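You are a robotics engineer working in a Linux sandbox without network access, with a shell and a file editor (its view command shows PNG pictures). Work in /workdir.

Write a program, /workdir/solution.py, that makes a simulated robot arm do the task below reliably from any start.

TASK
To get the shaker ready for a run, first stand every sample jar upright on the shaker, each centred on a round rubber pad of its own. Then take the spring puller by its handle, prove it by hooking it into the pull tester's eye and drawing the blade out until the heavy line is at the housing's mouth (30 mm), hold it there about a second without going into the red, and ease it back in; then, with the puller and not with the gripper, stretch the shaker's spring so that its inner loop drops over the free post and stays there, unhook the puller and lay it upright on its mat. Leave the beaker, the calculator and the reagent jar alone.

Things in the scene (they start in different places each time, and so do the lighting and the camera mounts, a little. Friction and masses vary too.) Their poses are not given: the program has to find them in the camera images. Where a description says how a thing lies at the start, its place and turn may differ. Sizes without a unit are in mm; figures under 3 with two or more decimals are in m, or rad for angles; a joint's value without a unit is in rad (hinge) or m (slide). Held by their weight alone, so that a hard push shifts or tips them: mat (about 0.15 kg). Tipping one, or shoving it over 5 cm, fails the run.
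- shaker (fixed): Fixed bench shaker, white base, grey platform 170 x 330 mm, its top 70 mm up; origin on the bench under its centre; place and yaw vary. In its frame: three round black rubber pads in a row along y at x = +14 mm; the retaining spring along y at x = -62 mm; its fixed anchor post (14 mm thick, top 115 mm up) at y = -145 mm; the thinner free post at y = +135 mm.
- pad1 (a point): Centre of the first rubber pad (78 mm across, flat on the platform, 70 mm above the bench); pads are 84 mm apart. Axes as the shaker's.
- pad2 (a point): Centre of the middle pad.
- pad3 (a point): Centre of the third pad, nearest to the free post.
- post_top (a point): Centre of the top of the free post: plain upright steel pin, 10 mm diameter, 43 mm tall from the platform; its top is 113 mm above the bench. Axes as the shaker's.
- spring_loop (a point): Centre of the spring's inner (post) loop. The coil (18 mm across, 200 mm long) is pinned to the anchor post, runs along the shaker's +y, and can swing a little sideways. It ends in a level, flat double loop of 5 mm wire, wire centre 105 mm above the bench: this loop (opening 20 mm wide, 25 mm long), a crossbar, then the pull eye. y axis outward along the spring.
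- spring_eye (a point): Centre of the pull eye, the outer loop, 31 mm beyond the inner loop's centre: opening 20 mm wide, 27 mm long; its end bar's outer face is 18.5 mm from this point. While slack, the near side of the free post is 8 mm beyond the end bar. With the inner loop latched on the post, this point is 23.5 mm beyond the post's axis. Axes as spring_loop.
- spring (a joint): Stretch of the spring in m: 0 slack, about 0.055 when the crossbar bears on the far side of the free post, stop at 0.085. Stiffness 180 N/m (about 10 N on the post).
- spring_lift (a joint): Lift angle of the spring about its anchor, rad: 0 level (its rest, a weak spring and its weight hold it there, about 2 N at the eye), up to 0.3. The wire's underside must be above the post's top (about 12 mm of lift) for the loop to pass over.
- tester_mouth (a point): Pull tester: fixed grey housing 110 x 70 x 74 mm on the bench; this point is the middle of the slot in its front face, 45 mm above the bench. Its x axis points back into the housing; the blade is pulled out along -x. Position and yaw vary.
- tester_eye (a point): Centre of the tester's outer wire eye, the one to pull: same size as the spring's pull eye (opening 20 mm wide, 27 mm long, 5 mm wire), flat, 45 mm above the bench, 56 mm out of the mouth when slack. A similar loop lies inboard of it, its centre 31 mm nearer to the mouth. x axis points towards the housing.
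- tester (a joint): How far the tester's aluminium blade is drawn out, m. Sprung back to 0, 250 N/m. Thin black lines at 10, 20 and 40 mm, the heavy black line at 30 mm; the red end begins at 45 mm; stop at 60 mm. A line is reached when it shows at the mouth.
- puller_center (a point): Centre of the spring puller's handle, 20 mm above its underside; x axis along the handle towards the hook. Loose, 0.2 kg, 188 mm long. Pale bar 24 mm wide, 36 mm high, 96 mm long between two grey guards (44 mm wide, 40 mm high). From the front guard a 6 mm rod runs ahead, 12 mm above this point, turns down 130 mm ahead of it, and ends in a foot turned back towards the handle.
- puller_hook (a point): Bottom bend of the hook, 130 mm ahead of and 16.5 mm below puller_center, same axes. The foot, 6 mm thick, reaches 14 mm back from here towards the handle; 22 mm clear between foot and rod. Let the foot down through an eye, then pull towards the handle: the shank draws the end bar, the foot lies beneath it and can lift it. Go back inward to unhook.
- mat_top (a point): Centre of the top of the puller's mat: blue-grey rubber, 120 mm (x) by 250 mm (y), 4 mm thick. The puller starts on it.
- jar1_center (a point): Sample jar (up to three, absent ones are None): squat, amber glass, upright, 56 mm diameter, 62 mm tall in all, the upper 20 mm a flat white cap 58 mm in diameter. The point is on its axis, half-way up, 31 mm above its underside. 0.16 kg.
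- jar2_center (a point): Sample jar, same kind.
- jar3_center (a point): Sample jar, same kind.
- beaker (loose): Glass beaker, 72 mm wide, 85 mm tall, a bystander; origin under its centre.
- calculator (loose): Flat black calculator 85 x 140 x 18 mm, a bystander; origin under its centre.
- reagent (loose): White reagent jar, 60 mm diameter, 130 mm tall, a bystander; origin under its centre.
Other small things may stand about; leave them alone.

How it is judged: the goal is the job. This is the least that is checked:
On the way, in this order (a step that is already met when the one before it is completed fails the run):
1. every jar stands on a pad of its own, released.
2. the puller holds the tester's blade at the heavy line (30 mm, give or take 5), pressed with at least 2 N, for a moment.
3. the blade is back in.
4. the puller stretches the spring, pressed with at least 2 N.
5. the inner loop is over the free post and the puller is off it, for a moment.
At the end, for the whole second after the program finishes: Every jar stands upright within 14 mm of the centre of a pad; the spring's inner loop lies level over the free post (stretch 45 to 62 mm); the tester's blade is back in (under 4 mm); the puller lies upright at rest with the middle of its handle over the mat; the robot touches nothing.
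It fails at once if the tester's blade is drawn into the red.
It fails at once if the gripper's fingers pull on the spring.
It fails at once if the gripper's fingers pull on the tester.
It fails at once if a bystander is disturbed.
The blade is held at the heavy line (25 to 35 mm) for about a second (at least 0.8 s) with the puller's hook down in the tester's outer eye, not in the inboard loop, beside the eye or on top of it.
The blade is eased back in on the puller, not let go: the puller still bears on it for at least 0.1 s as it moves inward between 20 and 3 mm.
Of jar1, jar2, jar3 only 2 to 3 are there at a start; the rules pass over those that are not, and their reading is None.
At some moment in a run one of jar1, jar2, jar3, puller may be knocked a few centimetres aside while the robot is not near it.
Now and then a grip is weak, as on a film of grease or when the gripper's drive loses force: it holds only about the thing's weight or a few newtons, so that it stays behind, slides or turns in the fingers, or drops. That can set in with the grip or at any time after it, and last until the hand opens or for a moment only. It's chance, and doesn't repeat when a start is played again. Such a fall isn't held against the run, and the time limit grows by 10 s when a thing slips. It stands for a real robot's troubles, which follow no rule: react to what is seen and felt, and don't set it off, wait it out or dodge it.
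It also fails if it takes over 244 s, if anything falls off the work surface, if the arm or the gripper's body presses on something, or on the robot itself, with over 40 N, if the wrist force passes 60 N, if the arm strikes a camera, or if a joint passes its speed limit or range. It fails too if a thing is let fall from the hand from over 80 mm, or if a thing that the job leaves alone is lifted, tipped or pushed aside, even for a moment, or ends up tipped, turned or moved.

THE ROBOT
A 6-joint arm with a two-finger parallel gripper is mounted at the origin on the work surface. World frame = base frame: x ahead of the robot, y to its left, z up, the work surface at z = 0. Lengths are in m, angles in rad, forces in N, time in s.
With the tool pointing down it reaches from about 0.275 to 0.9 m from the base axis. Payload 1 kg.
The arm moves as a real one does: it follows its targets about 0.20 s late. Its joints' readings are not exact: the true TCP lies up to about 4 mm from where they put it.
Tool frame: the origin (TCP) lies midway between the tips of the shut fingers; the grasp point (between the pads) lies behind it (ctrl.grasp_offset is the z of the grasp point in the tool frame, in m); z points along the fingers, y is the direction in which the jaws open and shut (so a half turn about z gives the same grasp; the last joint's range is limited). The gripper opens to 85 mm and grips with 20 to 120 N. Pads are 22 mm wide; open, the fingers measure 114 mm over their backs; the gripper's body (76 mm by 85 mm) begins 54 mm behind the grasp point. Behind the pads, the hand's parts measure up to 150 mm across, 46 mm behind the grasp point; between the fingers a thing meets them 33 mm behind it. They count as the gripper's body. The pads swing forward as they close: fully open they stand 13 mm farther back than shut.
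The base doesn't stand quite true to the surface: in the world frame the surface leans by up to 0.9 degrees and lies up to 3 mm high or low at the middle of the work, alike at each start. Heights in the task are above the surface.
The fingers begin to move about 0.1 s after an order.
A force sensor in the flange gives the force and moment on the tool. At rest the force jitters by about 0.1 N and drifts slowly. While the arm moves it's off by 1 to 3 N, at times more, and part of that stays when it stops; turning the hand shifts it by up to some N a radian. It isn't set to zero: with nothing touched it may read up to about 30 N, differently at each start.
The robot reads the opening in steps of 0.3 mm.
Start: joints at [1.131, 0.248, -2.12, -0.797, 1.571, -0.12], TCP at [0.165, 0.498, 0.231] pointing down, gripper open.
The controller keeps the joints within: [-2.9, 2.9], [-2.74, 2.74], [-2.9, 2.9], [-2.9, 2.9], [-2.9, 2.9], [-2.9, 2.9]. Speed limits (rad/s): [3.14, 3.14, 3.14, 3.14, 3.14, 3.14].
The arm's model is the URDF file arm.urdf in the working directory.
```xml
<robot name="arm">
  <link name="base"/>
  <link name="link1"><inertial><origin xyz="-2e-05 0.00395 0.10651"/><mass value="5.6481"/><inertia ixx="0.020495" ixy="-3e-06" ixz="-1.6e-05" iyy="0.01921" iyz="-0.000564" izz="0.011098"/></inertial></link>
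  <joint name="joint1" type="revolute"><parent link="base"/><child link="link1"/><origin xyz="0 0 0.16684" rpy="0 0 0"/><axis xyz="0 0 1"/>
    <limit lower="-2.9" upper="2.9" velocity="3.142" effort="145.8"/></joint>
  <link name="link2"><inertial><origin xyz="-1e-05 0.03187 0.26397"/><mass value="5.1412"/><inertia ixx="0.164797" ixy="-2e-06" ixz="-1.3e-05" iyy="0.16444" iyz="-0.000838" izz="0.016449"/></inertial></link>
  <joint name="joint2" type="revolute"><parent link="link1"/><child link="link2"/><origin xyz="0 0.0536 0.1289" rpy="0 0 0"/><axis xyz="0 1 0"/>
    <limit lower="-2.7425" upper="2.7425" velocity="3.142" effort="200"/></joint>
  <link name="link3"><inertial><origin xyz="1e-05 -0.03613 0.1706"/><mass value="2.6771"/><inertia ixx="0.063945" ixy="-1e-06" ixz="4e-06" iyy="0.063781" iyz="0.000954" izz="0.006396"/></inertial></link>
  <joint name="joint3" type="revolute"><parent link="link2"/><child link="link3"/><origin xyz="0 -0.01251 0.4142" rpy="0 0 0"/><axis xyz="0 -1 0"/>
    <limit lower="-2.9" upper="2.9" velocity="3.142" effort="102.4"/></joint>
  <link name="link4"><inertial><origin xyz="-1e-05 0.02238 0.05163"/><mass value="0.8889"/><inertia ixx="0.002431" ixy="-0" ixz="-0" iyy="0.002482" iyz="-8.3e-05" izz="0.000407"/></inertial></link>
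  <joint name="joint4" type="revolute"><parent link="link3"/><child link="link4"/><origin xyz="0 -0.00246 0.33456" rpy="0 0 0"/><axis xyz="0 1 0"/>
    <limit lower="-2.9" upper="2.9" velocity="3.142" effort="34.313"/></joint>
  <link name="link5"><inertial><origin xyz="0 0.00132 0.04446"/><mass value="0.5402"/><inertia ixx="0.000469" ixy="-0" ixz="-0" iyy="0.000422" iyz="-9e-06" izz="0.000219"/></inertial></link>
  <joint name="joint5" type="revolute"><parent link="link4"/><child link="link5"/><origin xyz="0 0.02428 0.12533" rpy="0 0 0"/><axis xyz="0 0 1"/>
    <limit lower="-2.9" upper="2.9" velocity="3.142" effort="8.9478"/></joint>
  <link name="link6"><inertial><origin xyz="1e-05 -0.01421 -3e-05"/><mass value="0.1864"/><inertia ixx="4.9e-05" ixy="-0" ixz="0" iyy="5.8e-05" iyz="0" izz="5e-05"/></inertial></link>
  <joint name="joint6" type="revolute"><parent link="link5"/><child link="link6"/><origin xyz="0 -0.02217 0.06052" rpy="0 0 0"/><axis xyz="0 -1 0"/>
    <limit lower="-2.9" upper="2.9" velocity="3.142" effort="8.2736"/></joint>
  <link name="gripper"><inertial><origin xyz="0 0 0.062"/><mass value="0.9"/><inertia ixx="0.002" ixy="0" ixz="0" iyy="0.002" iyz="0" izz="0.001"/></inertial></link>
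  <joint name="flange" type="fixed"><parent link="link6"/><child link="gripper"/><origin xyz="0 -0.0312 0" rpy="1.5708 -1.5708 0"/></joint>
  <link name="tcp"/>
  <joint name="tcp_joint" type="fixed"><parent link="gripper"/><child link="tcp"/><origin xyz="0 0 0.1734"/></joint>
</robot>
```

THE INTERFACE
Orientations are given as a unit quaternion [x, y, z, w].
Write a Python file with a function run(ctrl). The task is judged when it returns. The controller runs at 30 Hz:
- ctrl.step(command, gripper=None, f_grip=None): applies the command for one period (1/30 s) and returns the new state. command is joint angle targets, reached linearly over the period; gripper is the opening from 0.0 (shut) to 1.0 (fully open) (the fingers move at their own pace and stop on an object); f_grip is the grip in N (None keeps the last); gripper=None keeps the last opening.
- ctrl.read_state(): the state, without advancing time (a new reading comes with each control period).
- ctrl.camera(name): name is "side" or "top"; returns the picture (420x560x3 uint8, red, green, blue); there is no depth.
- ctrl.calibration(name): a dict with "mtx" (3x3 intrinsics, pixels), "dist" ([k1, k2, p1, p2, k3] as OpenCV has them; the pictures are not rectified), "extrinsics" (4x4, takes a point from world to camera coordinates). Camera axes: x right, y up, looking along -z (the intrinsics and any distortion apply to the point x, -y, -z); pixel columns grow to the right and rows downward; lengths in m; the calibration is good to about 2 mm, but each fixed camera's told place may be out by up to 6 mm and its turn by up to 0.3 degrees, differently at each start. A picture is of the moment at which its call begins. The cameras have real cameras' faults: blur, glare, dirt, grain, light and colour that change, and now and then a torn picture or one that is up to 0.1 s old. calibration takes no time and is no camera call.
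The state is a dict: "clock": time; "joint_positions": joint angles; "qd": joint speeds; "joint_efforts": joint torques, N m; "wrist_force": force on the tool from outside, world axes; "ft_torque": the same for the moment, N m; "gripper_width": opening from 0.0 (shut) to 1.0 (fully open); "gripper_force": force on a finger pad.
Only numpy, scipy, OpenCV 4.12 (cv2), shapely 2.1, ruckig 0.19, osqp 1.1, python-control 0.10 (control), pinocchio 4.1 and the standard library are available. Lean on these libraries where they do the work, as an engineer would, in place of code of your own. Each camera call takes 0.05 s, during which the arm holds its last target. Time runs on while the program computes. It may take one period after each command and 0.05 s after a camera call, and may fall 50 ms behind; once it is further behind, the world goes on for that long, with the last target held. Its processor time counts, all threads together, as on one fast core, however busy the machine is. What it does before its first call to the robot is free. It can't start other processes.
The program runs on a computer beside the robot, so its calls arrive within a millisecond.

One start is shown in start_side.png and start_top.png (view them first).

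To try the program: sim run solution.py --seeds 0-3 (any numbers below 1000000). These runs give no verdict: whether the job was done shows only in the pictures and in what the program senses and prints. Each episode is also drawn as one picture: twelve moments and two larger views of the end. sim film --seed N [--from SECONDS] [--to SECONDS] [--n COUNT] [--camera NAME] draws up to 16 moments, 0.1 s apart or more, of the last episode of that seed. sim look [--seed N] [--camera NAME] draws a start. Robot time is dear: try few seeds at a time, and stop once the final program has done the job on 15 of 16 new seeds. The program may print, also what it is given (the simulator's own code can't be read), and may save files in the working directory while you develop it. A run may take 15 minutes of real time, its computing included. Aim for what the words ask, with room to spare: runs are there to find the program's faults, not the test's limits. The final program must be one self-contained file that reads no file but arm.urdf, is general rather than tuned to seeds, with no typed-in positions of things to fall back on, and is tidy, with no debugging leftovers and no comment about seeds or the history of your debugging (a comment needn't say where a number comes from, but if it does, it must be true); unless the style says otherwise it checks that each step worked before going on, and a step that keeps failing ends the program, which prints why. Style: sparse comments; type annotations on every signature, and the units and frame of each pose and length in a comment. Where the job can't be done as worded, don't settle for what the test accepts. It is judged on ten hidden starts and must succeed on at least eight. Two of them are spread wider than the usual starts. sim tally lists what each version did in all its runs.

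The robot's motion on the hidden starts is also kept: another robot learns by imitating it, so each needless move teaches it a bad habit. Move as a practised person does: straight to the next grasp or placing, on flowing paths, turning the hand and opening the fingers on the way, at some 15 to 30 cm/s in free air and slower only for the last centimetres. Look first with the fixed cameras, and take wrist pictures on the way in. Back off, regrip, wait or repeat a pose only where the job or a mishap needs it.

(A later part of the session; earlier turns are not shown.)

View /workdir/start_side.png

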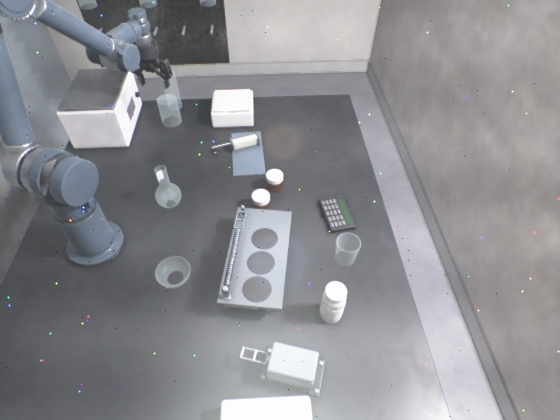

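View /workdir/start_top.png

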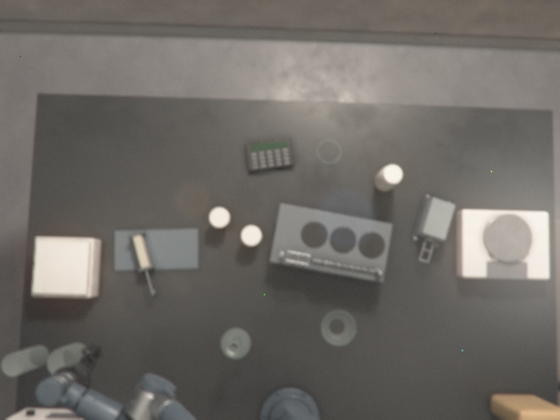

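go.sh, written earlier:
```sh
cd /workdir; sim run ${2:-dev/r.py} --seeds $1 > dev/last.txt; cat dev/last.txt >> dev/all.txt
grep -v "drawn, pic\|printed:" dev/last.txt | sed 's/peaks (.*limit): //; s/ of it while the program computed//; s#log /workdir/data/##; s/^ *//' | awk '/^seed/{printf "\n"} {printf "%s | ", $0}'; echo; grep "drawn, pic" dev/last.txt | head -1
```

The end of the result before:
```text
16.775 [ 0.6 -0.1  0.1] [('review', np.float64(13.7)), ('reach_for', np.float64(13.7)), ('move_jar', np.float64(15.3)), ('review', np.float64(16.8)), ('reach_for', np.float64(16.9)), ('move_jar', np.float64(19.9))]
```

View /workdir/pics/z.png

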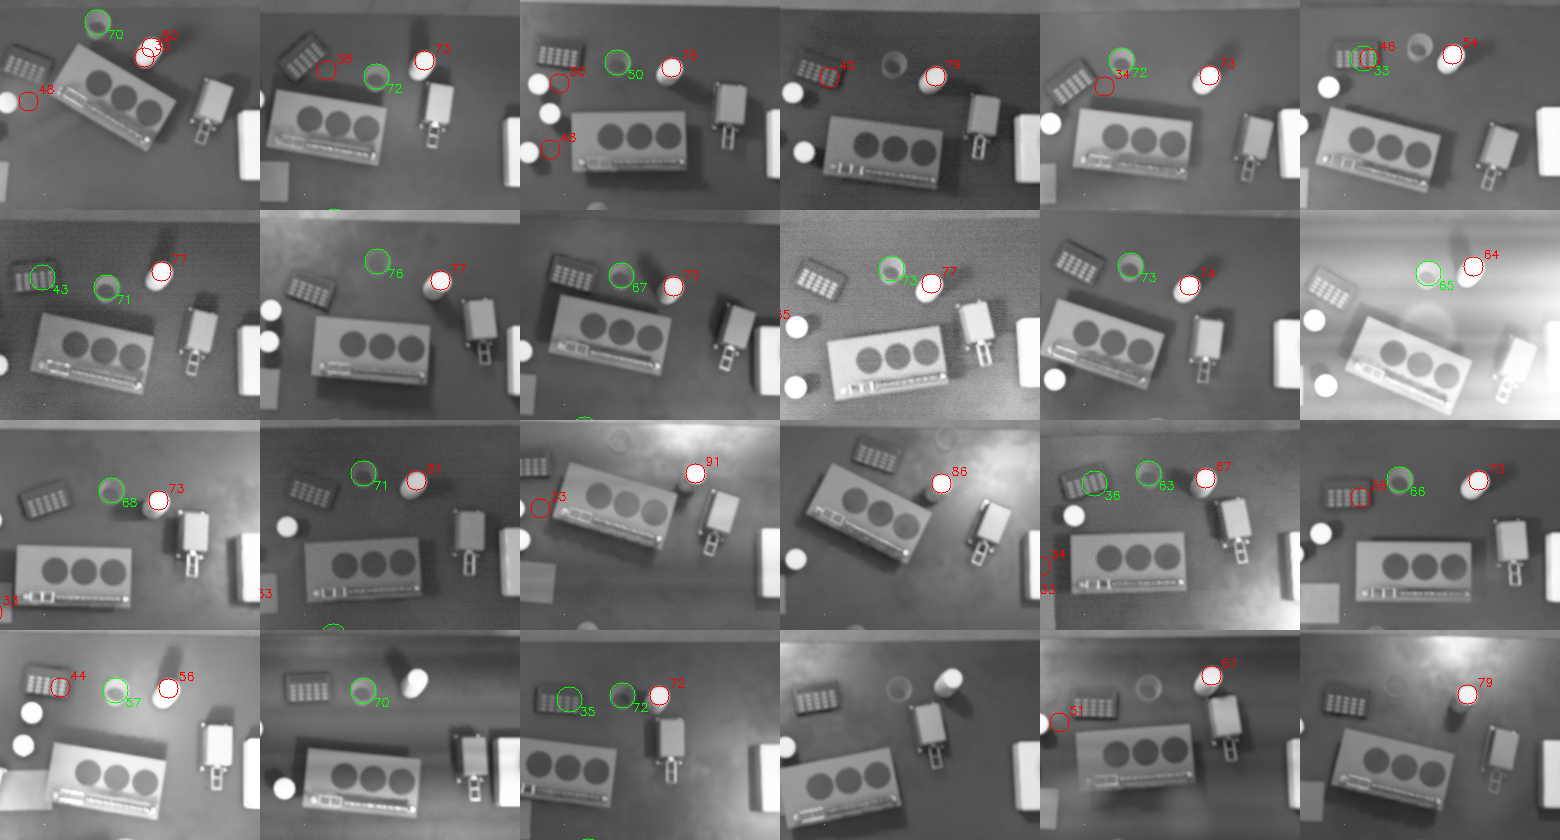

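```bash
cd /workdir && wc -l solution.py && sed -n 1,480p solution.py
```

```bash
cd /workdir && sed -n 480,920p solution.py
```

```bash
cd /workdir && sed -n 920,1400p solution.py
```

```bash
cd /workdir && cat dev/go.sh dev/r.py dev/t7.py dev/ed.py dev/t2.py; ls dev; sim tally | tail -30
```

```text
1450 solution.py
"""Stand the sample jars on the shaker, prove the spring puller on the tester, latch the shaker's spring.

Lengths are in m, angles in rad, forces in N, moments in N m. Unless a comment says otherwise, a point is
(x, y, z) and a pose is (x, y, z, yaw) in the world frame, as the two aligned cameras see it.
"""
from __future__ import annotations

from collections import deque
from contextlib import suppress
from dataclasses import dataclass
from typing import Any, Callable, Sequence

import cv2
import numpy as np
import pinocchio as pin
import ruckig
import shapely
from scipy.optimize import least_squares
from scipy.spatial.transform import Rotation

Array = np.ndarray
Obstacle = tuple[shapely.Geometry, float]  # plan outline and top height, m, world frame

DT = 1 / 30  # s
LAG = 0.2  # s, of the arm behind its targets
UP = np.array([0.0, 0.0, 1.0])

# Shaker frame (origin on the bench under its centre), m.
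PLATFORM_Z = 0.070
PADS = np.array([[0.014, y, PLATFORM_Z] for y in (-0.115, -0.031, 0.053)])
SPRING_EYE = np.array([-0.062, 0.1035, 0.105])
LATCHED_STRETCH, CLEAR_STRETCH = 0.055, 0.0625
# Tester frame (origin on the bench under the mouth), m.
TESTER_EYE = np.array([-0.056, 0.0, 0.045])
HEAVY_LINE = 0.030
# Puller frame (origin at the handle's centre), m.
HOOK = np.array([0.130, 0.0, -0.0165])
# The hook's bend from an eye's centre, m: outward along the pull, and upward.
HOOK_FREE, HOOK_UNDER, HOOK_BEARING = -0.0055, 0.007, 0.0105
HOOK_ABOVE, HOOK_DOWN, HOOK_DEEP, HOOK_LIFTED = 0.019, -0.0105, -0.0135, 0.019
# Heights above what a thing stands on, m.
JAR_HEIGHT, JAR_RADIUS = 0.062, 0.029
JAR_TCP_Z, JAR_SHALLOW_TCP_Z, JAR_LYING_TCP_Z = 0.025, 0.045, 0.018
PULLER_CENTRE_Z, PULLER_TCP_Z, MAT_Z = 0.020, 0.011, 0.004

FULL_OPENING, PULLER_OPENING, PULLER_RELEASE = 0.085, 0.055, 0.042  # m
JAR_GRIP, PULLER_GRIP, LIGHT_GRIP = 30.0, 90.0, 20.0  # N
HAND_OFFSET = 0.063  # m, of the TCP from the upright plane through the base axis in which the arm folds
WRIST_RANGE = 2.82  # rad
PULL_LEVER = 0.185  # m, from the force sensor down to the hook
ARM_GIVE = 0.00033  # m/N
TESTER_RATE, SPRING_RATE = 250.0, 180.0  # N/m
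TESTER_DRAG = 0.5  # N, felt on top of the spring's pull while the blade is being drawn


class Failure(Exception):
    """A step that keeps failing."""


class Slip(Exception):
    """The grip has weakened, or the thing has moved in the fingers or left them."""


class Miss(Exception):
    """The hook has come up out of the spring's eye without it."""


def frame(pose: Sequence[float]) -> Array:
    c, s = np.cos(pose[3]), np.sin(pose[3])
    return np.array([[c, -s, 0, pose[0]], [s, c, 0, pose[1]], [0, 0, 1, pose[2]], [0, 0, 0, 1]])


def pitched(angle: float) -> Array:
    return pin.SE3(pin.exp3(np.array([0.0, angle, 0.0])), np.zeros(3)).homogeneous


def apply(transform: Array, points: Array) -> Array:
    return np.asarray(points) @ transform[:3, :3].T + transform[:3, 3]


def heading(yaw: float) -> Array:
    return np.array([np.cos(yaw), np.sin(yaw), 0.0])


def wrap(angle: float) -> float:
    return (angle + np.pi) % (2 * np.pi) - np.pi


def apart(a: Array, b: Array) -> float:
    """Distance in plan."""
    return float(np.linalg.norm(a[:2] - b[:2]))


def at_height(pose: Array, z: float) -> Array:
    return np.array([pose[0], pose[1], z, pose[3]])


def plan_box(pose: Array, x0: float, y0: float, x1: float, y1: float) -> shapely.Geometry:
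    """World outline of a rectangle given in the frame of a pose."""
    return shapely.Polygon(apply(frame(pose), [[x0, y0, 0], [x1, y0, 0], [x1, y1, 0], [x0, y1, 0]])[:, :2])


# ---------------------------------------------------------------- seeing

# An outline has one row per sample: point (m, the thing's frame), tangent, kind. Seen from above, an EDGE or
# a RIM is brighter on the left of its tangent; glare widens a face at an EDGE only. A WIRE is a thin bright line.
EDGE, RIM, WIRE = range(3)


def segment(a: Sequence[float], b: Sequence[float], kind: int, step: float) -> Array:
    span = np.subtract(b, a)
    n = max(2, round(np.linalg.norm(span) / step))
    points = a + np.outer((np.arange(n) + 0.5) / n, span)
    return np.c_[points, np.tile(span / np.linalg.norm(span), (n, 1)), np.full(n, kind)]


def disc(centre: Sequence[float], radius: float, n: int, bright: bool) -> Array:
    a = np.arange(n) * 2 * np.pi / n
    tangents = np.c_[-np.sin(a), np.cos(a), 0 * a] * (1 if bright else -1)
    return np.c_[centre + radius * np.c_[np.cos(a), np.sin(a), 0 * a], tangents, np.full(n, EDGE)]


def rectangle(centre: Sequence[float], half_x: float, half_y: float, step: float) -> Array:
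    corners = centre + np.array([[-1, -1, 0], [1, -1, 0], [1, 1, 0], [-1, 1, 0]]) * (half_x, half_y, 0)
    sides = []
    for a, b in zip(corners, np.roll(corners, -1, 0)):
        inset = 0.003 * (b - a) / np.linalg.norm(b - a)
        sides.append(segment(a + inset, b - inset, EDGE, step))
    return np.vstack(sides)


def double_loop(eye: Array, outward: Array) -> Array:
    """A pull eye and the loop inboard of it."""
    side = np.cross(UP, outward)
    rails = [segment(eye + 0.013 * outward + s * side, eye - 0.043 * outward + s * side, WIRE, 0.004)
             for s in (-0.0125, 0.0125)]
    bars = [segment(eye + d * outward - 0.008 * side, eye + d * outward + 0.008 * side, WIRE, 0.002)
            for d in (0.016, -0.016)]
    return np.vstack(rails + bars)


@dataclass
class Shape:
    outline: Array
    sketch: Array  # level outline for the coarse search, the same after a half turn about its middle
    keys: Array  # m, the thing's frame: points that the outline fixes well
    round: bool = False
    enough: tuple[float, float] = (0.72, 0.68)  # support at which the top or the side camera alone is believed


PAD_RINGS = np.vstack([disc(p, 0.039, 28, False) for p in PADS])
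HOUSING_TOP = rectangle((0.055, 0, 0.074), 0.055, 0.035, 0.009)
HANDLE_TOP = rectangle((0, 0, 0.018), 0.048, 0.012, 0.005)
ROD = segment((0.060, 0, 0.012), (0.126, 0, 0.012), WIRE, 0.004)
CAP = disc((0, 0, JAR_HEIGHT), JAR_RADIUS, 32, True)
LOOPS = double_loop(np.zeros(3), np.array([-1.0, 0, 0]))  # eye frame: x points inward
ROD_END = segment((0.133, -0.001, 0.012), (0.133, 0.001, 0.012), EDGE, 0.0003)
HELD_FROM_SIDE = np.vstack([ROD, ROD_END])
HELD_FROM_TOP = np.vstack([ROD, HANDLE_TOP[HANDLE_TOP[:, 0] > 0.028]])
LYING_CAP = rectangle((0.021, 0, JAR_RADIUS), 0.010, JAR_RADIUS, 0.004)  # origin under the middle, x towards the cap
SHAKER = Shape(np.vstack([PAD_RINGS, rectangle((0, 0, PLATFORM_Z), 0.085, 0.165, 0.012)]), PAD_RINGS[::2],
               np.array([[0, -0.12, PLATFORM_Z], [0, 0.12, PLATFORM_Z]]))
TESTER = Shape(np.vstack([HOUSING_TOP, double_loop(TESTER_EYE, np.array([-1.0, 0, 0]))]), HOUSING_TOP,
               np.array([TESTER_EYE]))
PULLER = Shape(np.vstack([HANDLE_TOP, ROD]), HANDLE_TOP, np.array([[0.02, 0, 0.018]]))
JAR = Shape(CAP, CAP, np.array([[0, 0, JAR_HEIGHT]]), round=True, enough=(0.78, 0.6))
LYING_JAR = Shape(LYING_CAP, LYING_CAP, np.array([[-0.010, 0, JAR_RADIUS]]))


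class Camera:
    """A fixed camera with its latest rectified picture."""

    def __init__(self, ctrl: Any, name: str) -> None:
        self.ctrl, self.name = ctrl, name
        cal = ctrl.calibration(name)
        self.mtx = np.array(cal["mtx"])
        self.told = np.diag([1.0, -1, -1, 1]) @ cal["extrinsics"]
        self.place = np.linalg.inv(self.told)[:3, 3]
        self.maps = cv2.initUndistortRectifyMap(self.mtx, np.array(cal["dist"]), None, self.mtx, (560, 420),
                                                cv2.CV_32FC1)
        self.grey, self.colour = np.zeros((420, 560), np.float32), np.zeros((420, 560, 3), np.float32)
        self.matrix = self.mtx @ self.told[:3]

    def correct(self, error: Array) -> None:
        """Allow for a mounting error: shift (m) and turn (rad) about the lens, world axes."""
        move = np.eye(4)
        move[:3, :3] = Rotation.from_rotvec(error[3:]).as_matrix()
        move[:3, 3] = self.place + error[:3] - move[:3, :3] @ self.place
        self.matrix = self.mtx @ (self.told @ move)[:3]

    def snap(self, count: int = 1) -> None:
        pictures = [self.ctrl.camera(self.name).astype(np.float32) for _ in range(count)]
        shots = [cv2.transform(picture, np.full((1, 3), 1 / 3)) for picture in pictures]
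        self.colour = pictures[-1]
        grey = np.median(shots, 0) if count > 2 else np.mean(shots, 0)
        self.grey = cv2.remap(grey, *self.maps, cv2.INTER_CUBIC)

    def project(self, points: Array) -> Array:
        h = apply(self.matrix, points)
        return h[..., :2] / h[..., 2:]

    def plan(self, picture: Array, z: float, corner: Array, cell: float, size: tuple[int, int]) -> Array:
        """A rectified picture laid on a level world grid."""
        grid = self.matrix @ np.array([[cell, 0, corner[0]], [0, cell, corner[1]], [0, 0, z], [0, 0, 1]])
        return cv2.warpPerspective(picture, grid, size, flags=cv2.INTER_LINEAR | cv2.WARP_INVERSE_MAP,
                                   borderMode=cv2.BORDER_REPLICATE)

    def amber_spot(self, z: float) -> Array | None:
        """The middle of the reddest patch within the arm's reach, taken to be at height z, if it is amber."""
        cell, corner = 0.004, np.array([0.15, -0.6])
        plan = self.plan(cv2.remap(self.colour, *self.maps, cv2.INTER_LINEAR), z, corner, cell, (190, 300))
        red, green, _ = cv2.split(cv2.GaussianBlur(plan, (0, 0), 2.5))
        redness = (red - green) / (red + green + 20)
        redness -= np.median(redness)
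        if redness.max() < 0.07:
            return None
        _, labels, _, middles = cv2.connectedComponentsWithStats((redness > redness.max() / 2).astype(np.uint8))
        return np.r_[corner + cell * middles[labels.flat[redness.argmax()]], z]

    def slopes(self, z: float, corner: Array, cell: float, size: tuple[int, int]) -> Array:
        """Directions of rising brightness on a level world grid."""
        picture = cv2.GaussianBlur(np.log(self.grey.clip(0) + 20), (0, 0), 0.7)
        plan = cv2.GaussianBlur(self.plan(picture, z, corner, cell, size), (0, 0), 0.9)
        g = np.dstack([cv2.Sobel(plan, cv2.CV_32F, 1, 0), cv2.Sobel(plan, cv2.CV_32F, 0, 1)]) / 8
        return g / (np.linalg.norm(g, axis=2, keepdims=True) + 0.015)

    def match(self, outline: Array, place: Array, reach: float) -> tuple[Array, Array, Array, Array]:
        """Pixels and normals of a placed outline, the offsets (px) to the features seen, and their weights."""
        pixels = self.project(apply(place, outline[:, :3]))
        along = self.project(apply(place, outline[:, :3] + 1e-3 * outline[:, 3:6])) - pixels
        along /= np.linalg.norm(along, axis=1, keepdims=True)
        normals = np.c_[along[:, 1], -along[:, 0]]
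        steps = np.arange(-reach - 2, reach + 2.01, 0.5)
        lines = pixels[:, None] + steps[:, None] * normals[:, None]
        strips = [(lines + k * along[:, None]).astype(np.float32) for k in (-1, 0, 1)]
        profile = np.mean([cv2.remap(self.grey, s, None, cv2.INTER_CUBIC) for s in strips], 0)
        profile /= np.abs(profile.mean(1, keepdims=True)) + 20
        left, right = profile[:, :-8], profile[:, 8:]
        ridge = profile[:, 4:-4] - (left + right) / 2 - np.abs(left - right) / 4
        response = np.where(outline[:, 6:] == WIRE, ridge, profile[:, 6:-2] - profile[:, 2:-6])
        steps, middle = steps[5:-5], response[:, 1:-1]
        peaks = np.where((middle >= response[:, 2:]) & (middle > response[:, :-2]), middle, 0).clip(0)
        rows, k = np.arange(len(outline)), (np.sqrt(peaks) * np.exp(-0.5 * (steps / reach) ** 2)).argmax(1)
        a, b, c = (response[rows, k + i] for i in range(3))
        strength = peaks[rows, k]
        offsets = steps[k] + 0.25 * (a - c) / np.minimum(a - 2 * b + c, -1e-6) * (strength > 0)
        return pixels, normals, offsets, strength ** 2 / (strength ** 2 + 0.05 ** 2)


def fit(views: Sequence[tuple[Camera, Array]], place: Callable[[Array], Array], sigma: Sequence[float],
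        reaches: Sequence[float] = (4, 3, 2, 2), start: Sequence[float] | None = None) -> tuple[Array, Array]:
    """Robustly fit the parameters (prior 0 +- sigma) of a placement; also gives the share seen in each view."""
    n = len(sigma)
    # One more parameter per view: the pixels by which bright faces are widened.
    x = np.r_[np.zeros(n) if start is None else start, np.zeros(len(views))]
    prior = np.diag(np.r_[sigma, [0.5] * len(views)] ** -2.0)
    for reach in reaches:
        here, nudged = place(x[:n]), [place(x[:n] + 1e-4 * e) for e in np.eye(n)]
        rows = []
        for i, (camera, outline) in enumerate(views):
            pixels, normals, offsets, weights = camera.match(outline, here, reach)
            slopes = [((camera.project(apply(t, outline[:, :3])) - pixels) * normals).sum(1) / 1e-4 for t in nudged]
            widening = np.outer(outline[:, 6] == EDGE, np.eye(len(views))[i])
            rows.append(np.c_[np.transpose(slopes), widening, offsets - widening @ x[n:], weights,
                              np.full(len(outline), i)])
        table = np.vstack(rows)
        jac, offsets, weights, view = table[:, :-3], table[:, -3], table[:, -2], table[:, -1]
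        dx = np.zeros(len(x))
        for scale in reach / np.array([2, 3, 4, 4]):
            w = weights / (1 + ((offsets - jac @ dx) / scale) ** 2) ** 2 / 0.5 ** 2
            dx = np.linalg.solve(jac.T @ (jac * w[:, None]) + prior, jac.T @ (w * offsets) - prior @ x)
        x += dx
    support = weights * np.exp(-0.5 * ((offsets - jac @ dx) / 0.6) ** 2)
    return x[:n], np.array([support[view == i].mean() for i in range(len(views))])


@dataclass
class Sighting:
    pose: Array
    support: Array  # share of the outline seen, per camera used
    side_pose: Array | None = None


class Eyes:
    """Both cameras, and the finding of things in their pictures."""

    def __init__(self, ctrl: Any) -> None:
        self.top, self.side = self.cameras = [Camera(ctrl, "top"), Camera(ctrl, "side")]
        self.landmarks: list[tuple[Array, Array]] = []

    def snap(self, count: int = 1) -> None:
        for camera in self.cameras:
            camera.snap(count)

    def candidates(self, shape: Shape, z: float, count: int, centre: Sequence[float] = (0.575, 0.0),
                   half: Sequence[float] = (0.40, 0.68), cameras: Sequence[Camera] = ()) -> list[Array]:
        """Rough poses at height z within a world rectangle, by default all that the arm works over."""
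        cell = 0.005
        middle = shape.sketch[:, :3].mean(0)
        points, normals = shape.sketch[:, :3] - middle, np.cross(UP, shape.sketch[:, 3:6])
        rim = int(np.linalg.norm(points, axis=1).max() / cell) + 2
        corner = np.subtract(centre, half)
        nx, ny = (2 * np.array(half) / cell).astype(int)
        field = sum(c.slopes(z + middle[2], corner - rim * cell, cell, (nx + 2 * rim, ny + 2 * rim))
                    for c in cameras or self.cameras)
        yaws = [0.0] if shape.round else np.radians(np.arange(0, 180, 7.5))
        scores = []
        for yaw in yaws:
            turn = frame((0, 0, 0, yaw))
            cells = np.rint(apply(turn, points)[:, :2] / cell).astype(int) + rim
            scores.append(sum(field[v:v + ny, u:u + nx] @ k
                              for (u, v), k in zip(cells, apply(turn, normals)[:, :2].astype(np.float32))))
        best, turns = np.max(scores, 0), np.argmax(scores, 0)
        poses = []
        for _ in range(count):
            v, u = np.unravel_index(best.argmax(), best.shape)
            cv2.circle(best, (int(u), int(v)), 7, -1e3, -1)
            for yaw in [0.0] if shape.round else yaws[turns[v, u]] - np.array([0, np.pi]):
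                xy = corner + cell * np.array([u, v]) - apply(frame((0, 0, 0, yaw)), middle)[:2]
                poses.append(np.array([*xy, z, yaw]))
        return poses

    def refine(self, shape: Shape, pose: Array, cameras: Sequence[Camera],
               reaches: Sequence[float] = (4, 3, 2, 2)) -> Sighting:
        """Fit the place and yaw of a thing that stands level at the given height."""
        free = np.eye(4)[[0, 1] if shape.round else [0, 1, 3]]
        outlines = [shape.outline]
        if shape.round:
            # On the near side a cap ends at its lower rim or, if its flank is in shade, at its upper one.
            near = CAP[:, :2] @ (cameras[0].place - pose[:3])[:2] > 0
            lower = CAP - np.outer(near, [0, 0, 0.020, 0, 0, 0, 0])
            lower[near, 6] = EDGE if cameras[0] is self.top else RIM
            outlines = [lower] if cameras[0] is self.top else [lower, CAP]
        fits = [fit([(c, outline) for c in cameras], lambda v: frame(pose + v @ free), [0.02, 0.02, 0.3][:len(free)],
                    reaches) for outline in outlines]
        x, support = max(fits, key=lambda f: f[1].sum() - 10 * np.linalg.norm(f[0][:2]))
        return Sighting(pose + x @ free, support)

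    def whiteness(self, pose: Array) -> float:
        """Grey level of the darker parts of a supposed cap, in the top camera."""
        inside = np.vstack([CAP[::4, :3] * (k, k, 1) for k in (0.3, 0.6)])
        pixels = self.top.project(apply(frame(pose), inside)).astype(np.float32)
        return float(np.percentile(cv2.remap(self.top.grey, pixels[None], None, cv2.INTER_LINEAR), 25))

    def end_on(self, shape: Shape, pose: Array) -> bool:
        """Whether the side camera looks along the puller, and so cannot tell how far away it is."""
        view = pose[:3] - self.side.place
        return shape is PULLER and abs(view @ heading(pose[3])) > 0.8 * np.linalg.norm(view[:2])

    def follow(self, shape: Shape, pose: Array, camera: Camera) -> Sighting:
        """Find a thing again near a pose; the puller looks much the same after a shift along itself."""
        shifts = (0.0,) if shape.round else np.linspace(-0.045, 0.045, 7)
        found = [self.refine(shape, pose + np.r_[shift * heading(pose[3]), 0], [camera], (4, 2, 2)) for shift in shifts]
        return max(found, key=lambda s: s.support[0] - 3 * apart(s.pose, pose))

    def guesses(self, shape: Shape, z: float, *area: Sequence[float]) -> list[Array]:
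        """Candidates from both cameras together and, in case glare blinds the other, from each alone."""
        poses: list[Array] = []
        for count, cameras in ((5, self.cameras), (3, [self.top]), (2, [self.side])):
            poses += [pose for pose in self.candidates(shape, z, count, *area, cameras=cameras)
                      if all(apart(pose, p) > 0.012 or abs(wrap(pose[3] - p[3])) > 0.2 for p in poses)]
        return poses

    def landmark(self, shape: Shape, z: float, taken: shapely.Geometry | None = None) -> Sighting:
        """Find a thing outside a taken area, in each camera on its own, and align the cameras on it."""
        options = []
        for pose in self.guesses(shape, z):
            if shapely.contains_xy(taken, pose[0], pose[1]):
                continue
            first = [self.refine(shape, pose, [c], (5, 3, 2)) for c in self.cameras]
            lead = max(first, key=lambda s: s.support[0])
            options.append([s if s is lead or s.support[0] > 0.7 else self.refine(shape, lead.pose, [c], (7, 4, 2, 2))
                            for s, c in zip(first, self.cameras)])
        seen = max(options, key=lambda o: o[0].support[0] ** 2 + o[1].support[0] ** 2)
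        support = np.array([s.support[0] for s in seen])
        if support.min() > 0.55 and apart(seen[0].pose, seen[1].pose) < 0.03:
            for key in shape.keys:
                points = [apply(frame(s.pose), key) for s in seen]
                self.landmarks.append((points[0], np.array([c.project(p) for c, p in zip(self.cameras, points)])))
            self.align()
        return self.refine(shape, seen[support.argmax()].pose, self.cameras)

    def align(self) -> None:
        """Find the least mounting errors under which both cameras agree on the landmarks."""
        points, pixels = map(np.array, zip(*self.landmarks))
        sigma = np.array(([0.003] * 3 + [0.0025] * 3) * 2)

        def residuals(v: Array) -> Array:
            moved = points + np.c_[v[12:].reshape(-1, 2), np.zeros(len(points))]
            misses = []
            for i, camera in enumerate(self.cameras):
                camera.correct(v[6 * i:6 * i + 6])
                misses.append((camera.project(moved) - pixels[:, i]).ravel() / 0.3)
            return np.r_[misses[0], misses[1], v[:12] / sigma]

        residuals(least_squares(residuals, np.zeros(12 + 2 * len(points)), method="lm", x_scale=0.003, ftol=1e-3).x)

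    def lying_jar(self, z: float) -> Array | None:
        """The pose of a jar on its side on ground at height z; only then does the top camera see much amber."""
        body = self.top.amber_spot(z + JAR_RADIUS)
        if body is None:
            return None
        guesses = [np.r_[body - apply(frame((0, 0, 0, yaw)), LYING_JAR.keys[0]), yaw]
                   for yaw in np.radians(np.arange(0, 360, 20))]
        rough = sorted(guesses, key=lambda g: -self.top.match(LYING_CAP, frame(g), 2)[3].sum())[:5]
        best = max((self.refine(LYING_JAR, g, [self.top]) for g in rough), key=lambda s: s.support[0])
        fits_body = apart(apply(frame(best.pose), LYING_JAR.keys[0]), body) < 0.014
        return best.pose if best.support[0] > 0.5 and fits_body else None

    def drawn(self, eye: Array, stretch: float, lift: float = 0.0) -> tuple[Array, float]:
        """Stretch and leftward shift (m, eye frame) of a double loop near an expected stretch, and the support."""
        fits = [fit([(c, LOOPS) for c in self.cameras], lambda v: frame(eye) @ frame((-stretch - v[0], v[1], lift, 0)),
                    (0.006, 0.004), start=(start, 0)) for start in (0, -0.007, 0.007)]
        x, support = max(fits, key=lambda f: f[1].sum() - 5 * abs(f[0][0]))
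        return x + (stretch, 0), support.max()


# ---------------------------------------------------------------- moving

def stroke(delta: Array, speed: float) -> Array:
    """Per-period increments of a smooth, straight change of pose; speed in m/s."""
    size = max(np.linalg.norm(delta[:3]), abs(delta[3]) * speed / 1.7)
    if size < 1e-5:
        return np.array([delta], float)
    order, path = ruckig.InputParameter(1), ruckig.Trajectory(1)
    order.current_position, order.target_position = [0.0], [size]
    order.max_velocity, order.max_acceleration, order.max_jerk = [speed], [0.8], [min(4.0, 40 * speed)]
    ruckig.Ruckig(1).calculate(order, path)
    times = np.linspace(0, path.duration, int(np.ceil(path.duration / DT)) + 1)
    return np.outer(np.diff([path.at_time(t)[0][0] / size for t in times]), delta)


def overlay(plan: Array, steps: Array, start: int) -> Array:
    total = np.zeros((max(len(plan), start + len(steps)), 4))
    total[:len(plan)] = plan
    total[start:start + len(steps)] += steps
    return total


# A body is a set of upright cylinders, one per row: x, y, radius, underside (m, TCP frame turned z up).
def hand_body(opening: float) -> Array:
    fingers = [[x, s * (opening / 2 + 0.007), 0.008, 0.004 * opening / 0.055] for s in (-1, 1) for x in (-0.005, 0.005)]
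    links = [[0, s * (opening / 2 + out), 0.016, z] for s in (-1, 1) for out, z in ((0.005, 0.046), (0.016, 0.054))]
    knuckles = [[0, s * (0.044 + opening / 8), 0.021, 0.060] for s in (-1, 1)]
    return np.array(fingers + links + knuckles + [[0, 0, 0.048, 0.070]])


def puller_body(grasp: Array) -> Array:
    spine = apply(grasp, [[x, 0, -PULLER_CENTRE_Z] for x in (-0.04, 0, 0.04, 0.075, 0.1, 0.125)])
    return np.c_[spine[:, :2], [0.026, 0.02, 0.026, 0.008, 0.008, 0.008], spine[:, 2]]


def gaps(poses: Array, body: Array, outline: shapely.Geometry) -> Array:
    """Plan distance from each cylinder of a body, at each pose, to an outline."""
    centres = (poses[:, 0] + 1j * poses[:, 1])[:, None] + np.outer(np.exp(1j * poses[:, 3]), body[:, 0] + 1j * body[:, 1])
    return shapely.distance(shapely.points(centres.real, centres.imag), outline) - body[:, 2]


def clearance(poses: Array, body: Array, obstacles: Sequence[Obstacle]) -> Array:
    return np.min([np.where(poses[:, 2:3] + body[:, 3] < top + 0.004, gaps(poses, body, outline), 1.0).min(1)
                   for outline, top in obstacles], 0)


def arc(start: Array, goal: Array, body: Array, obstacles: Sequence[Obstacle], floor: float) -> Array:
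    """Rise, traverse and descent, overlapped as far as the obstacles allow.

    Away from both ends the body also stays above the floor height, for the things that are not mapped.
    """
    across = stroke((goal - start) * (1, 1, 0, 1), 0.27)
    path = start + across.cumsum(0)
    reach = np.linalg.norm(body[:, :2], axis=1).max()
    from_ends = np.min([np.linalg.norm((path - end) * (1, 1, 0, reach), axis=1) for end in (start, goal)], 0)
    need = floor - body[:, 3].min() - 1.2 * (0.08 - from_ends).clip(0)
    for outline, top in obstacles:
        need = np.maximum(need, np.where(gaps(path, body, outline) < 0.014, top + 0.012 - body[:, 3], 0).max(1))
    need[from_ends < 0.0015] = 0
    top = max(start[2], goal[2], need.max() + 0.016)
    rise, fall = stroke(np.array([0, 0, top - start[2], 0]), 0.2), stroke(np.array([0, 0, goal[2] - top, 0]), 0.18)

    def clears(plan: Array, delay: int) -> bool:
```

```text
    def clears(plan: Array, delay: int) -> bool:
        return bool(np.all(start[2] + plan[:, 2].cumsum()[delay:delay + len(need)] >= need))

    delay = next(d for d in range(len(rise) + 1) if clears(overlay(rise, across, d), d))
    plan = overlay(rise, across, delay)
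    starts = range(max(len(rise) - 6, len(plan) - len(fall), 0), len(plan) + 1)
    return next(p for p in (overlay(plan, fall, s) for s in starts) if clears(p, delay))


class Arm:
    """Moves the TCP, pointing down, along a plan of overlapping strokes, and watches the grip."""

    def __init__(self, ctrl: Any, model: pin.Model) -> None:
        self.ctrl, self.model, self.data = ctrl, model, model.createData()
        self.tcp = model.getFrameId("tcp")
        self.state = ctrl.read_state()
        self.q = np.array(self.state["joint_positions"])
        self.bias = np.zeros(3)  # m, world axes: where the cameras see the TCP, less where the joints put it
        self.target = self.pose()
        self.plan = np.zeros((0, 4))
        self.wrenches = deque([np.r_[self.state["wrist_force"], self.state["ft_torque"]]] * 20, maxlen=20)
        self.tilt = 0.0  # of the hand about the line of its jaws
        self.opening, self.grip = FULL_OPENING, JAR_GRIP
        self.held_width: float | None = None
        self.suspect = False

    def hand(self) -> Array:
        """The TCP frame turned z up, by the joint readings."""
        pin.framesForwardKinematics(self.model, self.data, np.array(self.state["joint_positions"]))
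        return frame((*self.bias, 0)) @ self.data.oMf[self.tcp].homogeneous @ np.diag([1.0, -1, -1, 1])

    def pose(self) -> Array:
        """The TCP's pose; its yaw is not wrapped, so that it tells how far the wrist is wound."""
        hand, q = self.hand(), self.state["joint_positions"]
        return np.r_[hand[:3, 3], q[0] - q[5] + wrap(np.arctan2(hand[1, 0], hand[0, 0]) - q[0] + q[5])]

    def width(self) -> float:
        return self.state["gripper_width"] * FULL_OPENING

    def shift_bias(self, change: Array) -> None:
        self.bias = self.bias + change
        self.target = self.target + np.r_[change, 0]

    def solve(self, pose: Array) -> Array:
        goal = pin.SE3(frame(pose - np.r_[self.bias, 0]) @ pitched(self.tilt) @ np.diag([1.0, -1, -1, 1]))
        q = self.q
        for _ in range(3):
            jac = pin.computeFrameJacobian(self.model, self.data, q, self.tcp)
            pin.framesForwardKinematics(self.model, self.data, q)
            error = pin.log6(self.data.oMf[self.tcp].actInv(goal)).vector
            q = q + np.linalg.solve(jac.T @ jac + 1e-6 * np.eye(6), jac.T @ error)
        return q.clip(self.model.lowerPositionLimit + 0.02, self.model.upperPositionLimit - 0.02)

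    def tick(self) -> None:
        if len(self.plan):
            self.target, self.plan = self.target + self.plan[0], self.plan[1:]
        self.q = self.q + (self.solve(self.target) - self.q).clip(-2.6 * DT, 2.6 * DT)
        self.state = self.ctrl.step(self.q, self.opening / FULL_OPENING, self.grip)
        self.wrenches.append(np.r_[self.state["wrist_force"], self.state["ft_torque"]])
        if self.held_width is None:
            return
        if self.width() < self.held_width - 0.006:
            self.held_width = None
            raise Slip("it left the fingers")
        if not self.suspect and self.state["gripper_force"] < 0.65 * self.grip:
            self.suspect = True
            raise Slip("the grip weakened")

    def end(self) -> Array:
        return self.target + self.plan.sum(0)

    def move(self, delta: Array, speed: float, overlap: float = 0.0) -> None:
        """Append a stroke (m, world axes) that begins `overlap` seconds before the plan ends."""
        start = max(0, len(self.plan) - round(overlap / DT))
        self.plan = overlay(self.plan, stroke(np.r_[delta, 0], speed), start)

    def steer(self, delta: Array, speed: float) -> None:
        """Add a stroke (m, world axes) that begins at once."""
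        self.plan = overlay(self.plan, stroke(np.r_[delta, 0], speed), 0)

    def hop(self, goal: Array, body: Array, obstacles: Sequence[Obstacle], floor: float) -> None:
        self.plan = overlay(self.plan, arc(self.end(), goal, body, obstacles, floor), max(0, len(self.plan) - 7))

    def run(self, settle: float = 0.0, until: Callable[[], bool] | None = None) -> bool:
        """Play the plan and `settle` seconds more; True if `until` cut that short."""
        for _ in range(len(self.plan) + round(settle / DT)):
            self.tick()
            if until and until():
                return True
        return False

    def lean(self, tilt: float) -> None:
        """Tilt the hand about the TCP, while the plan plays on."""
        for step in stroke(np.array([0, 0, 0, tilt - self.tilt]), 0.25)[:, 3].repeat(2) / 2:
            self.tilt += step
            self.tick()

    def brake(self) -> None:
        self.plan = self.plan[:6] * np.linspace(0.85, 0.1, 6)[:len(self.plan), None]

    def halt(self) -> None:
        """Stop where the hand is now, not where its target has run ahead to."""
        self.plan = self.plan[:0]
        self.target = np.r_[self.pose()[:3], self.target[3]]

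    def wrench(self, count: int) -> Array:
        """Mean of the latest readings of force and moment, world axes."""
        return np.array(self.wrenches)[-count:].mean(0)

    def pressed(self, force: float) -> bool:
        """Whether something has just begun to push the hand up."""
        history = np.array(self.wrenches)[:, 2]
        return history[-2:].mean() - np.median(history[:-5]) > force

    def close(self, grip: float, width: float, meanwhile: Callable[[], Any] = tuple) -> bool:
        """Shut the fingers; True if they hold something of that width."""
        self.opening, self.grip, self.suspect = 0.0, grip, False
        self.tick()
        meanwhile()
        self.run(0.8, lambda: not len(self.plan) and self.state["gripper_force"] > 0.8 * grip)
        self.run(0.07)
        if abs(self.width() - width) < 0.004 and self.state["gripper_force"] > 0.65 * grip:
            self.held_width = self.width()
        return self.held_width is not None

    def open(self, opening: float) -> None:
        self.opening, self.held_width = opening, None

    def release(self, opening: float) -> None:
        """Open, and wait until the fingers are off what they held."""
        free = min(opening - 0.002, self.width() + 0.008)
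        self.open(opening)
        self.run(0.6, lambda: self.width() > free)


def wrist_yaw(point: Array, yaw: float) -> float:
    """The hand's yaw at a point that is nearest to the wanted one and within the wrist's range."""
    base = np.arctan2(point[1], point[0]) - np.arcsin(HAND_OFFSET / np.linalg.norm(point[:2]))
    return base + np.clip(wrap(yaw - base), -WRIST_RANGE, WRIST_RANGE)


def hand_pose(grasp: Array, point: Array, place: Array, yaw: float) -> Array:
    """The TCP pose that brings a point (puller frame) of the held puller to a place, the hook towards yaw."""
    offset, wanted = apply(grasp, point), yaw - np.arctan2(grasp[1, 0], grasp[0, 0])
    turn = wanted
    for _ in range(2):
        turn = wrist_yaw(place - apply(frame((0, 0, 0, turn)), offset), wanted)
    return np.r_[place - apply(frame((0, 0, 0, turn)), offset), turn]


def eye_point(eye: Array, outward: float, up: float, left: float = 0.0) -> Array:
    """World point by an eye, whose pose has its yaw pointing inward."""
    return apply(frame(eye), (-outward, left, up))


# ---------------------------------------------------------------- the job

@dataclass(eq=False)
class Thing:
    shape: Shape
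    pose: Array
    seen: bool = True  # at the last review
    side_pose: Array | None = None  # as the side camera alone places it
    in_glare: bool = False  # the side camera cannot be relied on to show it
    placed: Array | None = None  # TCP pose at which it was let go, until it has been seen there

    def has_moved(self, side_pose: Array) -> bool:
        before, slack = (self.pose, 0.010) if self.side_pose is None else (self.side_pose, 0.006)
        along, across, _ = apply(frame((0, 0, 0, -before[3])), (side_pose - before)[:3])
        along /= 1.0 if self.shape.round else 2.3
        return np.hypot(along, across) > slack or abs(wrap(side_pose[3] - before[3])) > 0.08

    def lose(self, guess: Array) -> None:
        self.pose, self.seen, self.side_pose, self.placed = guess, False, None, None


class Job:
    def __init__(self, ctrl: Any) -> None:
        model = pin.buildModelFromUrdf("arm.urdf")
        self.arm, self.eyes = Arm(ctrl, model), Eyes(ctrl)
        self.aside = self.arm.target.copy()  # the start, where the arm hides nothing
        self.jars: list[Thing] = []
        self.white = 255.0  # grey level of a cap in the top camera
        self.bias_samples = 0
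        self.hooked = self.latched = False
        self.spring_end = 0.142  # m, shaker frame: how far along y the spring and its post may reach
        self.grasp = np.eye(4)  # the puller's frame in the hand's
        self.sighted = np.eye(4)  # the same, as it appears at the eye being worked on
        self.tare = np.zeros(6)
        self.swing = 0.0  # m, eye frame: how far to the left the eye being worked on was found
        self.survey()

    # -------- looking

    def survey(self) -> None:
        eyes = self.eyes
        for _ in range(4):
            eyes.snap(3)
            eyes.landmarks.clear()
            found = [eyes.landmark(SHAKER, 0.0)]
            taken = plan_box(found[0].pose, -0.1, -0.18, 0.1, 0.175)
            found += [eyes.landmark(TESTER, 0.0, taken), eyes.landmark(PULLER, MAT_Z + PULLER_CENTRE_Z, taken)]
            self.shaker, self.tester = (eyes.refine(shape, s.pose, eyes.cameras).pose
                                        for shape, s in zip((SHAKER, TESTER), found))
            self.platform = plan_box(self.shaker, -0.085, -0.165, 0.085, 0.165)
            self.puller, self.jars = Thing(PULLER, found[2].pose), []
            self.review()
            if eyes.landmarks and min(s.support.max() for s in found) > 0.55 and len(self.jars) >= 2:
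                break
        else:
            raise Failure("cannot make out the shaker, the tester, the puller and the jars")
        for thing in self.jars + [self.puller]:
            thing.in_glare = thing.side_pose is None
        self.clear_spots = [jar.pose[:3] for jar in self.jars]
        self.pads = apply(frame(self.shaker), PADS)
        self.mat_spot = self.puller.pose.copy()
        self.tester_eye = np.r_[apply(frame(self.tester), TESTER_EYE), self.tester[3]]
        self.spring_eye = np.r_[apply(frame(self.shaker), SPRING_EYE), self.shaker[3] - np.pi / 2]

    def ground(self, pose: Array) -> float:
        return PLATFORM_Z if shapely.contains_xy(self.platform, pose[0], pose[1]) else 0.0

    def sight(self, shape: Shape, guess: Array, fresh: bool = True) -> Sighting | None:
        """A loose thing near a guess, which is fresh or from an earlier look, if either camera shows it well."""
        eyes = self.eyes
        top = eyes.refine(shape, guess, [eyes.top]) if fresh else eyes.follow(shape, guess, eyes.top)
        by_top = top.support[0] > shape.enough[0]
        if by_top or fresh:
            side = eyes.refine(shape, top.pose if by_top else guess, [eyes.side])
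        else:
            side = eyes.follow(shape, guess, eyes.side)
        by_side = side.support[0] > shape.enough[1] and not eyes.end_on(shape, side.pose)
        by_both = shape is PULLER and min(top.support[0], side.support[0]) > 0.6 and apart(top.pose, side.pose) < 0.012
        if not (by_top or by_side or by_both):
            return None
        pose = eyes.refine(shape, top.pose, eyes.cameras).pose if by_both else top.pose if by_top else side.pose
        return Sighting(pose, np.r_[top.support, side.support], side.pose if by_side else None)

    def update(self, thing: Thing, sighting: Sighting) -> None:
        by_top = sighting.support[0] > thing.shape.enough[0]
        # The side camera alone places things less well, so it only reports real moves.
        if sighting.side_pose is None and apart(sighting.pose, thing.pose) < 0.003:
            sighting.side_pose = thing.side_pose
        if by_top or thing.has_moved(sighting.pose):
            thing.pose = sighting.pose
        thing.seen, thing.side_pose = True, sighting.side_pose
        if by_top and thing.placed is not None:
            self.learn_bias(thing.placed, sighting.pose)
            thing.placed = None

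    def learn_bias(self, hand: Array, seen: Array) -> None:
        """The jaws centre what they grip, which shows the cameras' offset from the arm along their line."""
        jaws = heading(hand[3] + np.pi / 2)
        miss = (seen[:3] - hand[:3] - self.arm.bias) @ jaws
        if abs(miss) < 0.013:
            self.arm.shift_bias(miss * jaws / (self.bias_samples + 1.1))
            self.bias_samples += 1

    def review(self, hidden: Thing | None = None) -> None:
        """Bring the loose things' poses up to date from the latest pictures, but for one that the hand hides."""
        for thing in self.jars + [self.puller]:
            sighting = None if thing is hidden or thing.shape is LYING_JAR else self.sight(thing.shape, thing.pose, fresh=False)
            thing.seen = thing is hidden
            if sighting and apart(sighting.pose, thing.pose) < 0.02:
                self.update(thing, sighting)
        self.search_jars()
        self.search_lying_jar()
        if not self.puller.seen:
            self.search_puller()

    def search_jars(self) -> None:
        eyes, cap = self.eyes, JAR.keys[0]
        guesses = eyes.candidates(JAR, 0.0, 7) + eyes.candidates(JAR, PLATFORM_Z, 4, self.shaker[:2], (0.19, 0.19))
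        if not self.jars:
            self.white = max(eyes.whiteness(eyes.refine(JAR, guess, [eyes.top]).pose) for guess in guesses)
        for guess in guesses:
            known = [j.pose[:3] + cap for j in self.jars if j.seen]
            if self.ground(guess) != guess[2] or any(
                    np.linalg.norm(c.project(guess[:3] + cap) - c.project(k)) < 7 for c in eyes.cameras for k in known):
                continue
            sighting = self.sight(JAR, guess)
            if sighting is None:
                continue
            pose, support = sighting.pose, sighting.support
            missing = min((j for j in self.jars if not j.seen), key=lambda j: apart(j.pose, pose), default=None)
            by_top, whiteness = support[0] > JAR.enough[0], eyes.whiteness(pose) / self.white
            certain = by_top and whiteness > 0.72 and support[1] > 0.3 and not self.is_reagent(pose, support[1])
            likely = whiteness > 0.55 if by_top else support[1] > 0.75
            if missing and (certain or (likely and apart(missing.pose, pose) < 0.11)):
                missing.lose(pose)
                missing.shape = JAR
                self.update(missing, sighting)
            elif certain and len(self.jars) < len(PADS):
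                self.jars.append(Thing(JAR, pose, side_pose=sighting.side_pose))

    def search_lying_jar(self) -> None:
        missing = [j for j in self.jars if not j.seen]
        pose = self.eyes.lying_jar(0.0) if missing else None
        if pose is not None and self.ground(pose) > 0:
            pose = self.eyes.lying_jar(PLATFORM_Z)
        if pose is not None:
            jar = min(missing, key=lambda j: apart(j.pose, pose) - (j.shape is LYING_JAR))
            jar.lose(pose)
            jar.shape, jar.seen = LYING_JAR, True

    def is_reagent(self, pose: Array, side_support: float) -> bool:
        """Whether the side camera rather shows this white disc at the height of the reagent jar's lid."""
        if pose[2] > 0:
            return False
        lens, cap = self.eyes.top.place, pose[:3] + JAR.keys[0]
        lid = lens + (cap - lens) * (lens[2] - 0.130) / (lens[2] - cap[2])
        tall = self.eyes.refine(JAR, np.r_[lid - JAR.keys[0], 0], [self.eyes.side])
        return tall.support[0] > side_support

    def search_puller(self) -> None:
        last = self.puller.pose
        guesses = [g for g in self.eyes.guesses(PULLER, last[2], last[:2], (0.14, 0.14))
                   if self.ground(g) == self.ground(last)]
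        sightings = [s for s in (self.sight(PULLER, guess) for guess in guesses) if s]
        if sightings:
            best = max(sightings, key=lambda s: s.support.max() + s.support.mean())
            self.puller.lose(best.pose)
            self.update(self.puller, best)

    def ensure_seen(self, things: Sequence[Thing], hidden: Thing | None = None) -> None:
        """Look again, from aside if need be, until all these things have been seen."""
        for attempt in range(4):
            if all(t.seen for t in things):
                return
            if attempt == 1:
                self.hop(self.aside, floor=0.16)
            self.arm.run(LAG)
            self.eyes.snap(2 if attempt else 1)
            self.review(hidden)
        if not all(t.seen for t in things):
            raise Failure("a jar or the puller cannot be found in a state in which it can be picked up")

    # -------- handling

    def obstacles(self, held: Thing | None = None) -> list[Obstacle]:
        found = [(self.platform, PLATFORM_Z), (plan_box(self.shaker, -0.077, -0.155, -0.047, self.spring_end), 0.114),
                 (plan_box(self.tester, -0.01, -0.045, 0.12, 0.045), 0.074),
                 (plan_box(self.tester, -0.075, -0.015, 0, 0.015), 0.048)]
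        found += [(shapely.Point(j.pose[:2]).buffer(JAR_RADIUS if j.shape.round else 0.04, 4), j.pose[2] + JAR_HEIGHT)
                  for j in self.jars if j is not held]
        if held is not self.puller:
            found.append((plan_box(self.puller.pose, -0.054, -0.022, 0.133, 0.022), self.puller.pose[2] + 0.02))
        return found

    def hop(self, goal: Array, held: Thing | None = None, floor: float = 0.09) -> None:
        body = hand_body(max(self.arm.opening, self.arm.width()))
        if held is self.puller:
            body = np.vstack([body, puller_body(self.grasp)])
        elif held:
            body = np.vstack([body, [0, 0, JAR_RADIUS if held.shape.round else 0.05, held.pose[2] - self.arm.end()[2]]])
        self.arm.hop(goal, body, self.obstacles(held), floor)

    def reach_for(self, thing: Thing, goal: Array, opening: float, review: bool = False) -> bool:
        """Go to a grasp, with a glance at the thing on the way in; False if the hand had to stop short."""
        arm, before = self.arm, thing.pose
        in_place = np.linalg.norm((goal - arm.end())[:3]) < 0.02
        tight = not in_place and clearance(goal[None], hand_body(opening), self.obstacles(thing))[0] < 0.007
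        self.hop(goal + (0, 0, 0.04 * tight, 0))
        if tight:
            arm.move(-0.04 * UP, 0.03, overlap=0.2)
        start = arm.pose()
        arm.run(until=lambda: arm.pose()[2] > start[2] + 0.04 or apart(arm.pose(), start) > 0.01
                or np.linalg.norm((arm.target - goal)[:3]) < 0.105)
        arm.open(opening)
        arm.run(until=lambda: np.linalg.norm((arm.target - goal)[:3]) < 0.105)
        if review and not self.stay_seated(self.jars):
            arm.brake()
            return False
        if thing.shape is not LYING_JAR and not (in_place or thing.in_glare or self.eyes.end_on(thing.shape, before)):
            self.eyes.side.snap()
            glance = self.eyes.follow(thing.shape, before if thing.side_pose is None else thing.side_pose, self.eyes.side)
            if glance.support[0] < 0.5 or thing.has_moved(glance.pose):
                arm.brake()
                thing.seen = False
                self.ensure_seen([thing])
                thing.in_glare = apart(thing.pose, before) < 0.005
                return False
        if arm.run(LAG / 2, lambda: arm.pressed(7.0)):
            arm.halt()
            highest = before[2] + (0.002 if thing is self.puller else JAR_SHALLOW_TCP_Z)
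            if arm.target[2] > highest:
                self.back_off(thing)
                return False
            # The hand has met a neighbour, but is low enough to grip.
            arm.move(0.002 * UP, 0.03)
            arm.run(LAG)
        return True

    def back_off(self, thing: Thing) -> None:
        """Let go, rise clear and find the thing again."""
        self.arm.release(max(self.arm.opening, PULLER_RELEASE if thing is self.puller else 0.072))
        self.rise()
        thing.seen, thing.placed = False, None
        self.ensure_seen([thing])

    def rise(self) -> None:
        end = self.arm.end()
        self.arm.move(UP * max(0.0, self.ground(end) + 0.125 - end[2]), 0.2)

    def touch_down(self, depth: float, speed: float) -> None:
        """Finish the plan, then sink by up to `depth` until the held thing stands."""
        arm, above = self.arm, self.arm.end()
        arm.move(-depth * UP, speed, overlap=0.2)
        arm.run(until=lambda: apart(arm.target, above) < 0.02 and np.all(arm.plan[:, 2] < 1e-6))
        if not arm.run(LAG, lambda: arm.pressed(2.8 if arm.pose()[2] < above[2] + 0.004 else 7.0)):
            arm.suspect = True
        arm.halt()

    # -------- jars

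    def is_seated(self, jar: Thing) -> bool:
        return jar.shape is JAR and jar.pose[2] > 0 and min(apart(jar.pose, pad) for pad in self.pads) < 0.0095

    def stay_seated(self, jars: Sequence[Thing]) -> bool:
        """A quick look, for use on the move."""
        if jars:
            self.eyes.top.snap()
        for jar in jars:
            glance = self.eyes.refine(JAR, jar.pose, [self.eyes.top], (3, 2, 2))
            jar.seen = False
            if glance.support[0] > JAR.enough[0]:
                self.update(jar, glance)
        hidden = [jar for jar in jars if not jar.seen]
        if hidden:
            self.eyes.side.snap()
        for jar in hidden:
            glance = self.eyes.refine(JAR, jar.pose, [self.eyes.side], (3, 2, 2))
            jar.seen = glance.support[0] > JAR.enough[1] and not jar.has_moved(glance.pose)
        return all(jar.seen and self.is_seated(jar) for jar in jars)

    def jar_grasp(self, jar: Thing, pad_yaw: float) -> tuple[float, Array, float]:
        """Merit, TCP pose and opening of the grasp that has room for the fingers and needs little turning."""
        turns = np.radians(np.arange(-90, 91, 10))
        options = []
        for height, opening, cost in ((JAR_TCP_Z, FULL_OPENING, 0.0), (JAR_TCP_Z, 0.075, 0.003),
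                                      (JAR_SHALLOW_TCP_Z, 0.075, 0.006), (JAR_SHALLOW_TCP_Z, 0.069, 0.008)):
```

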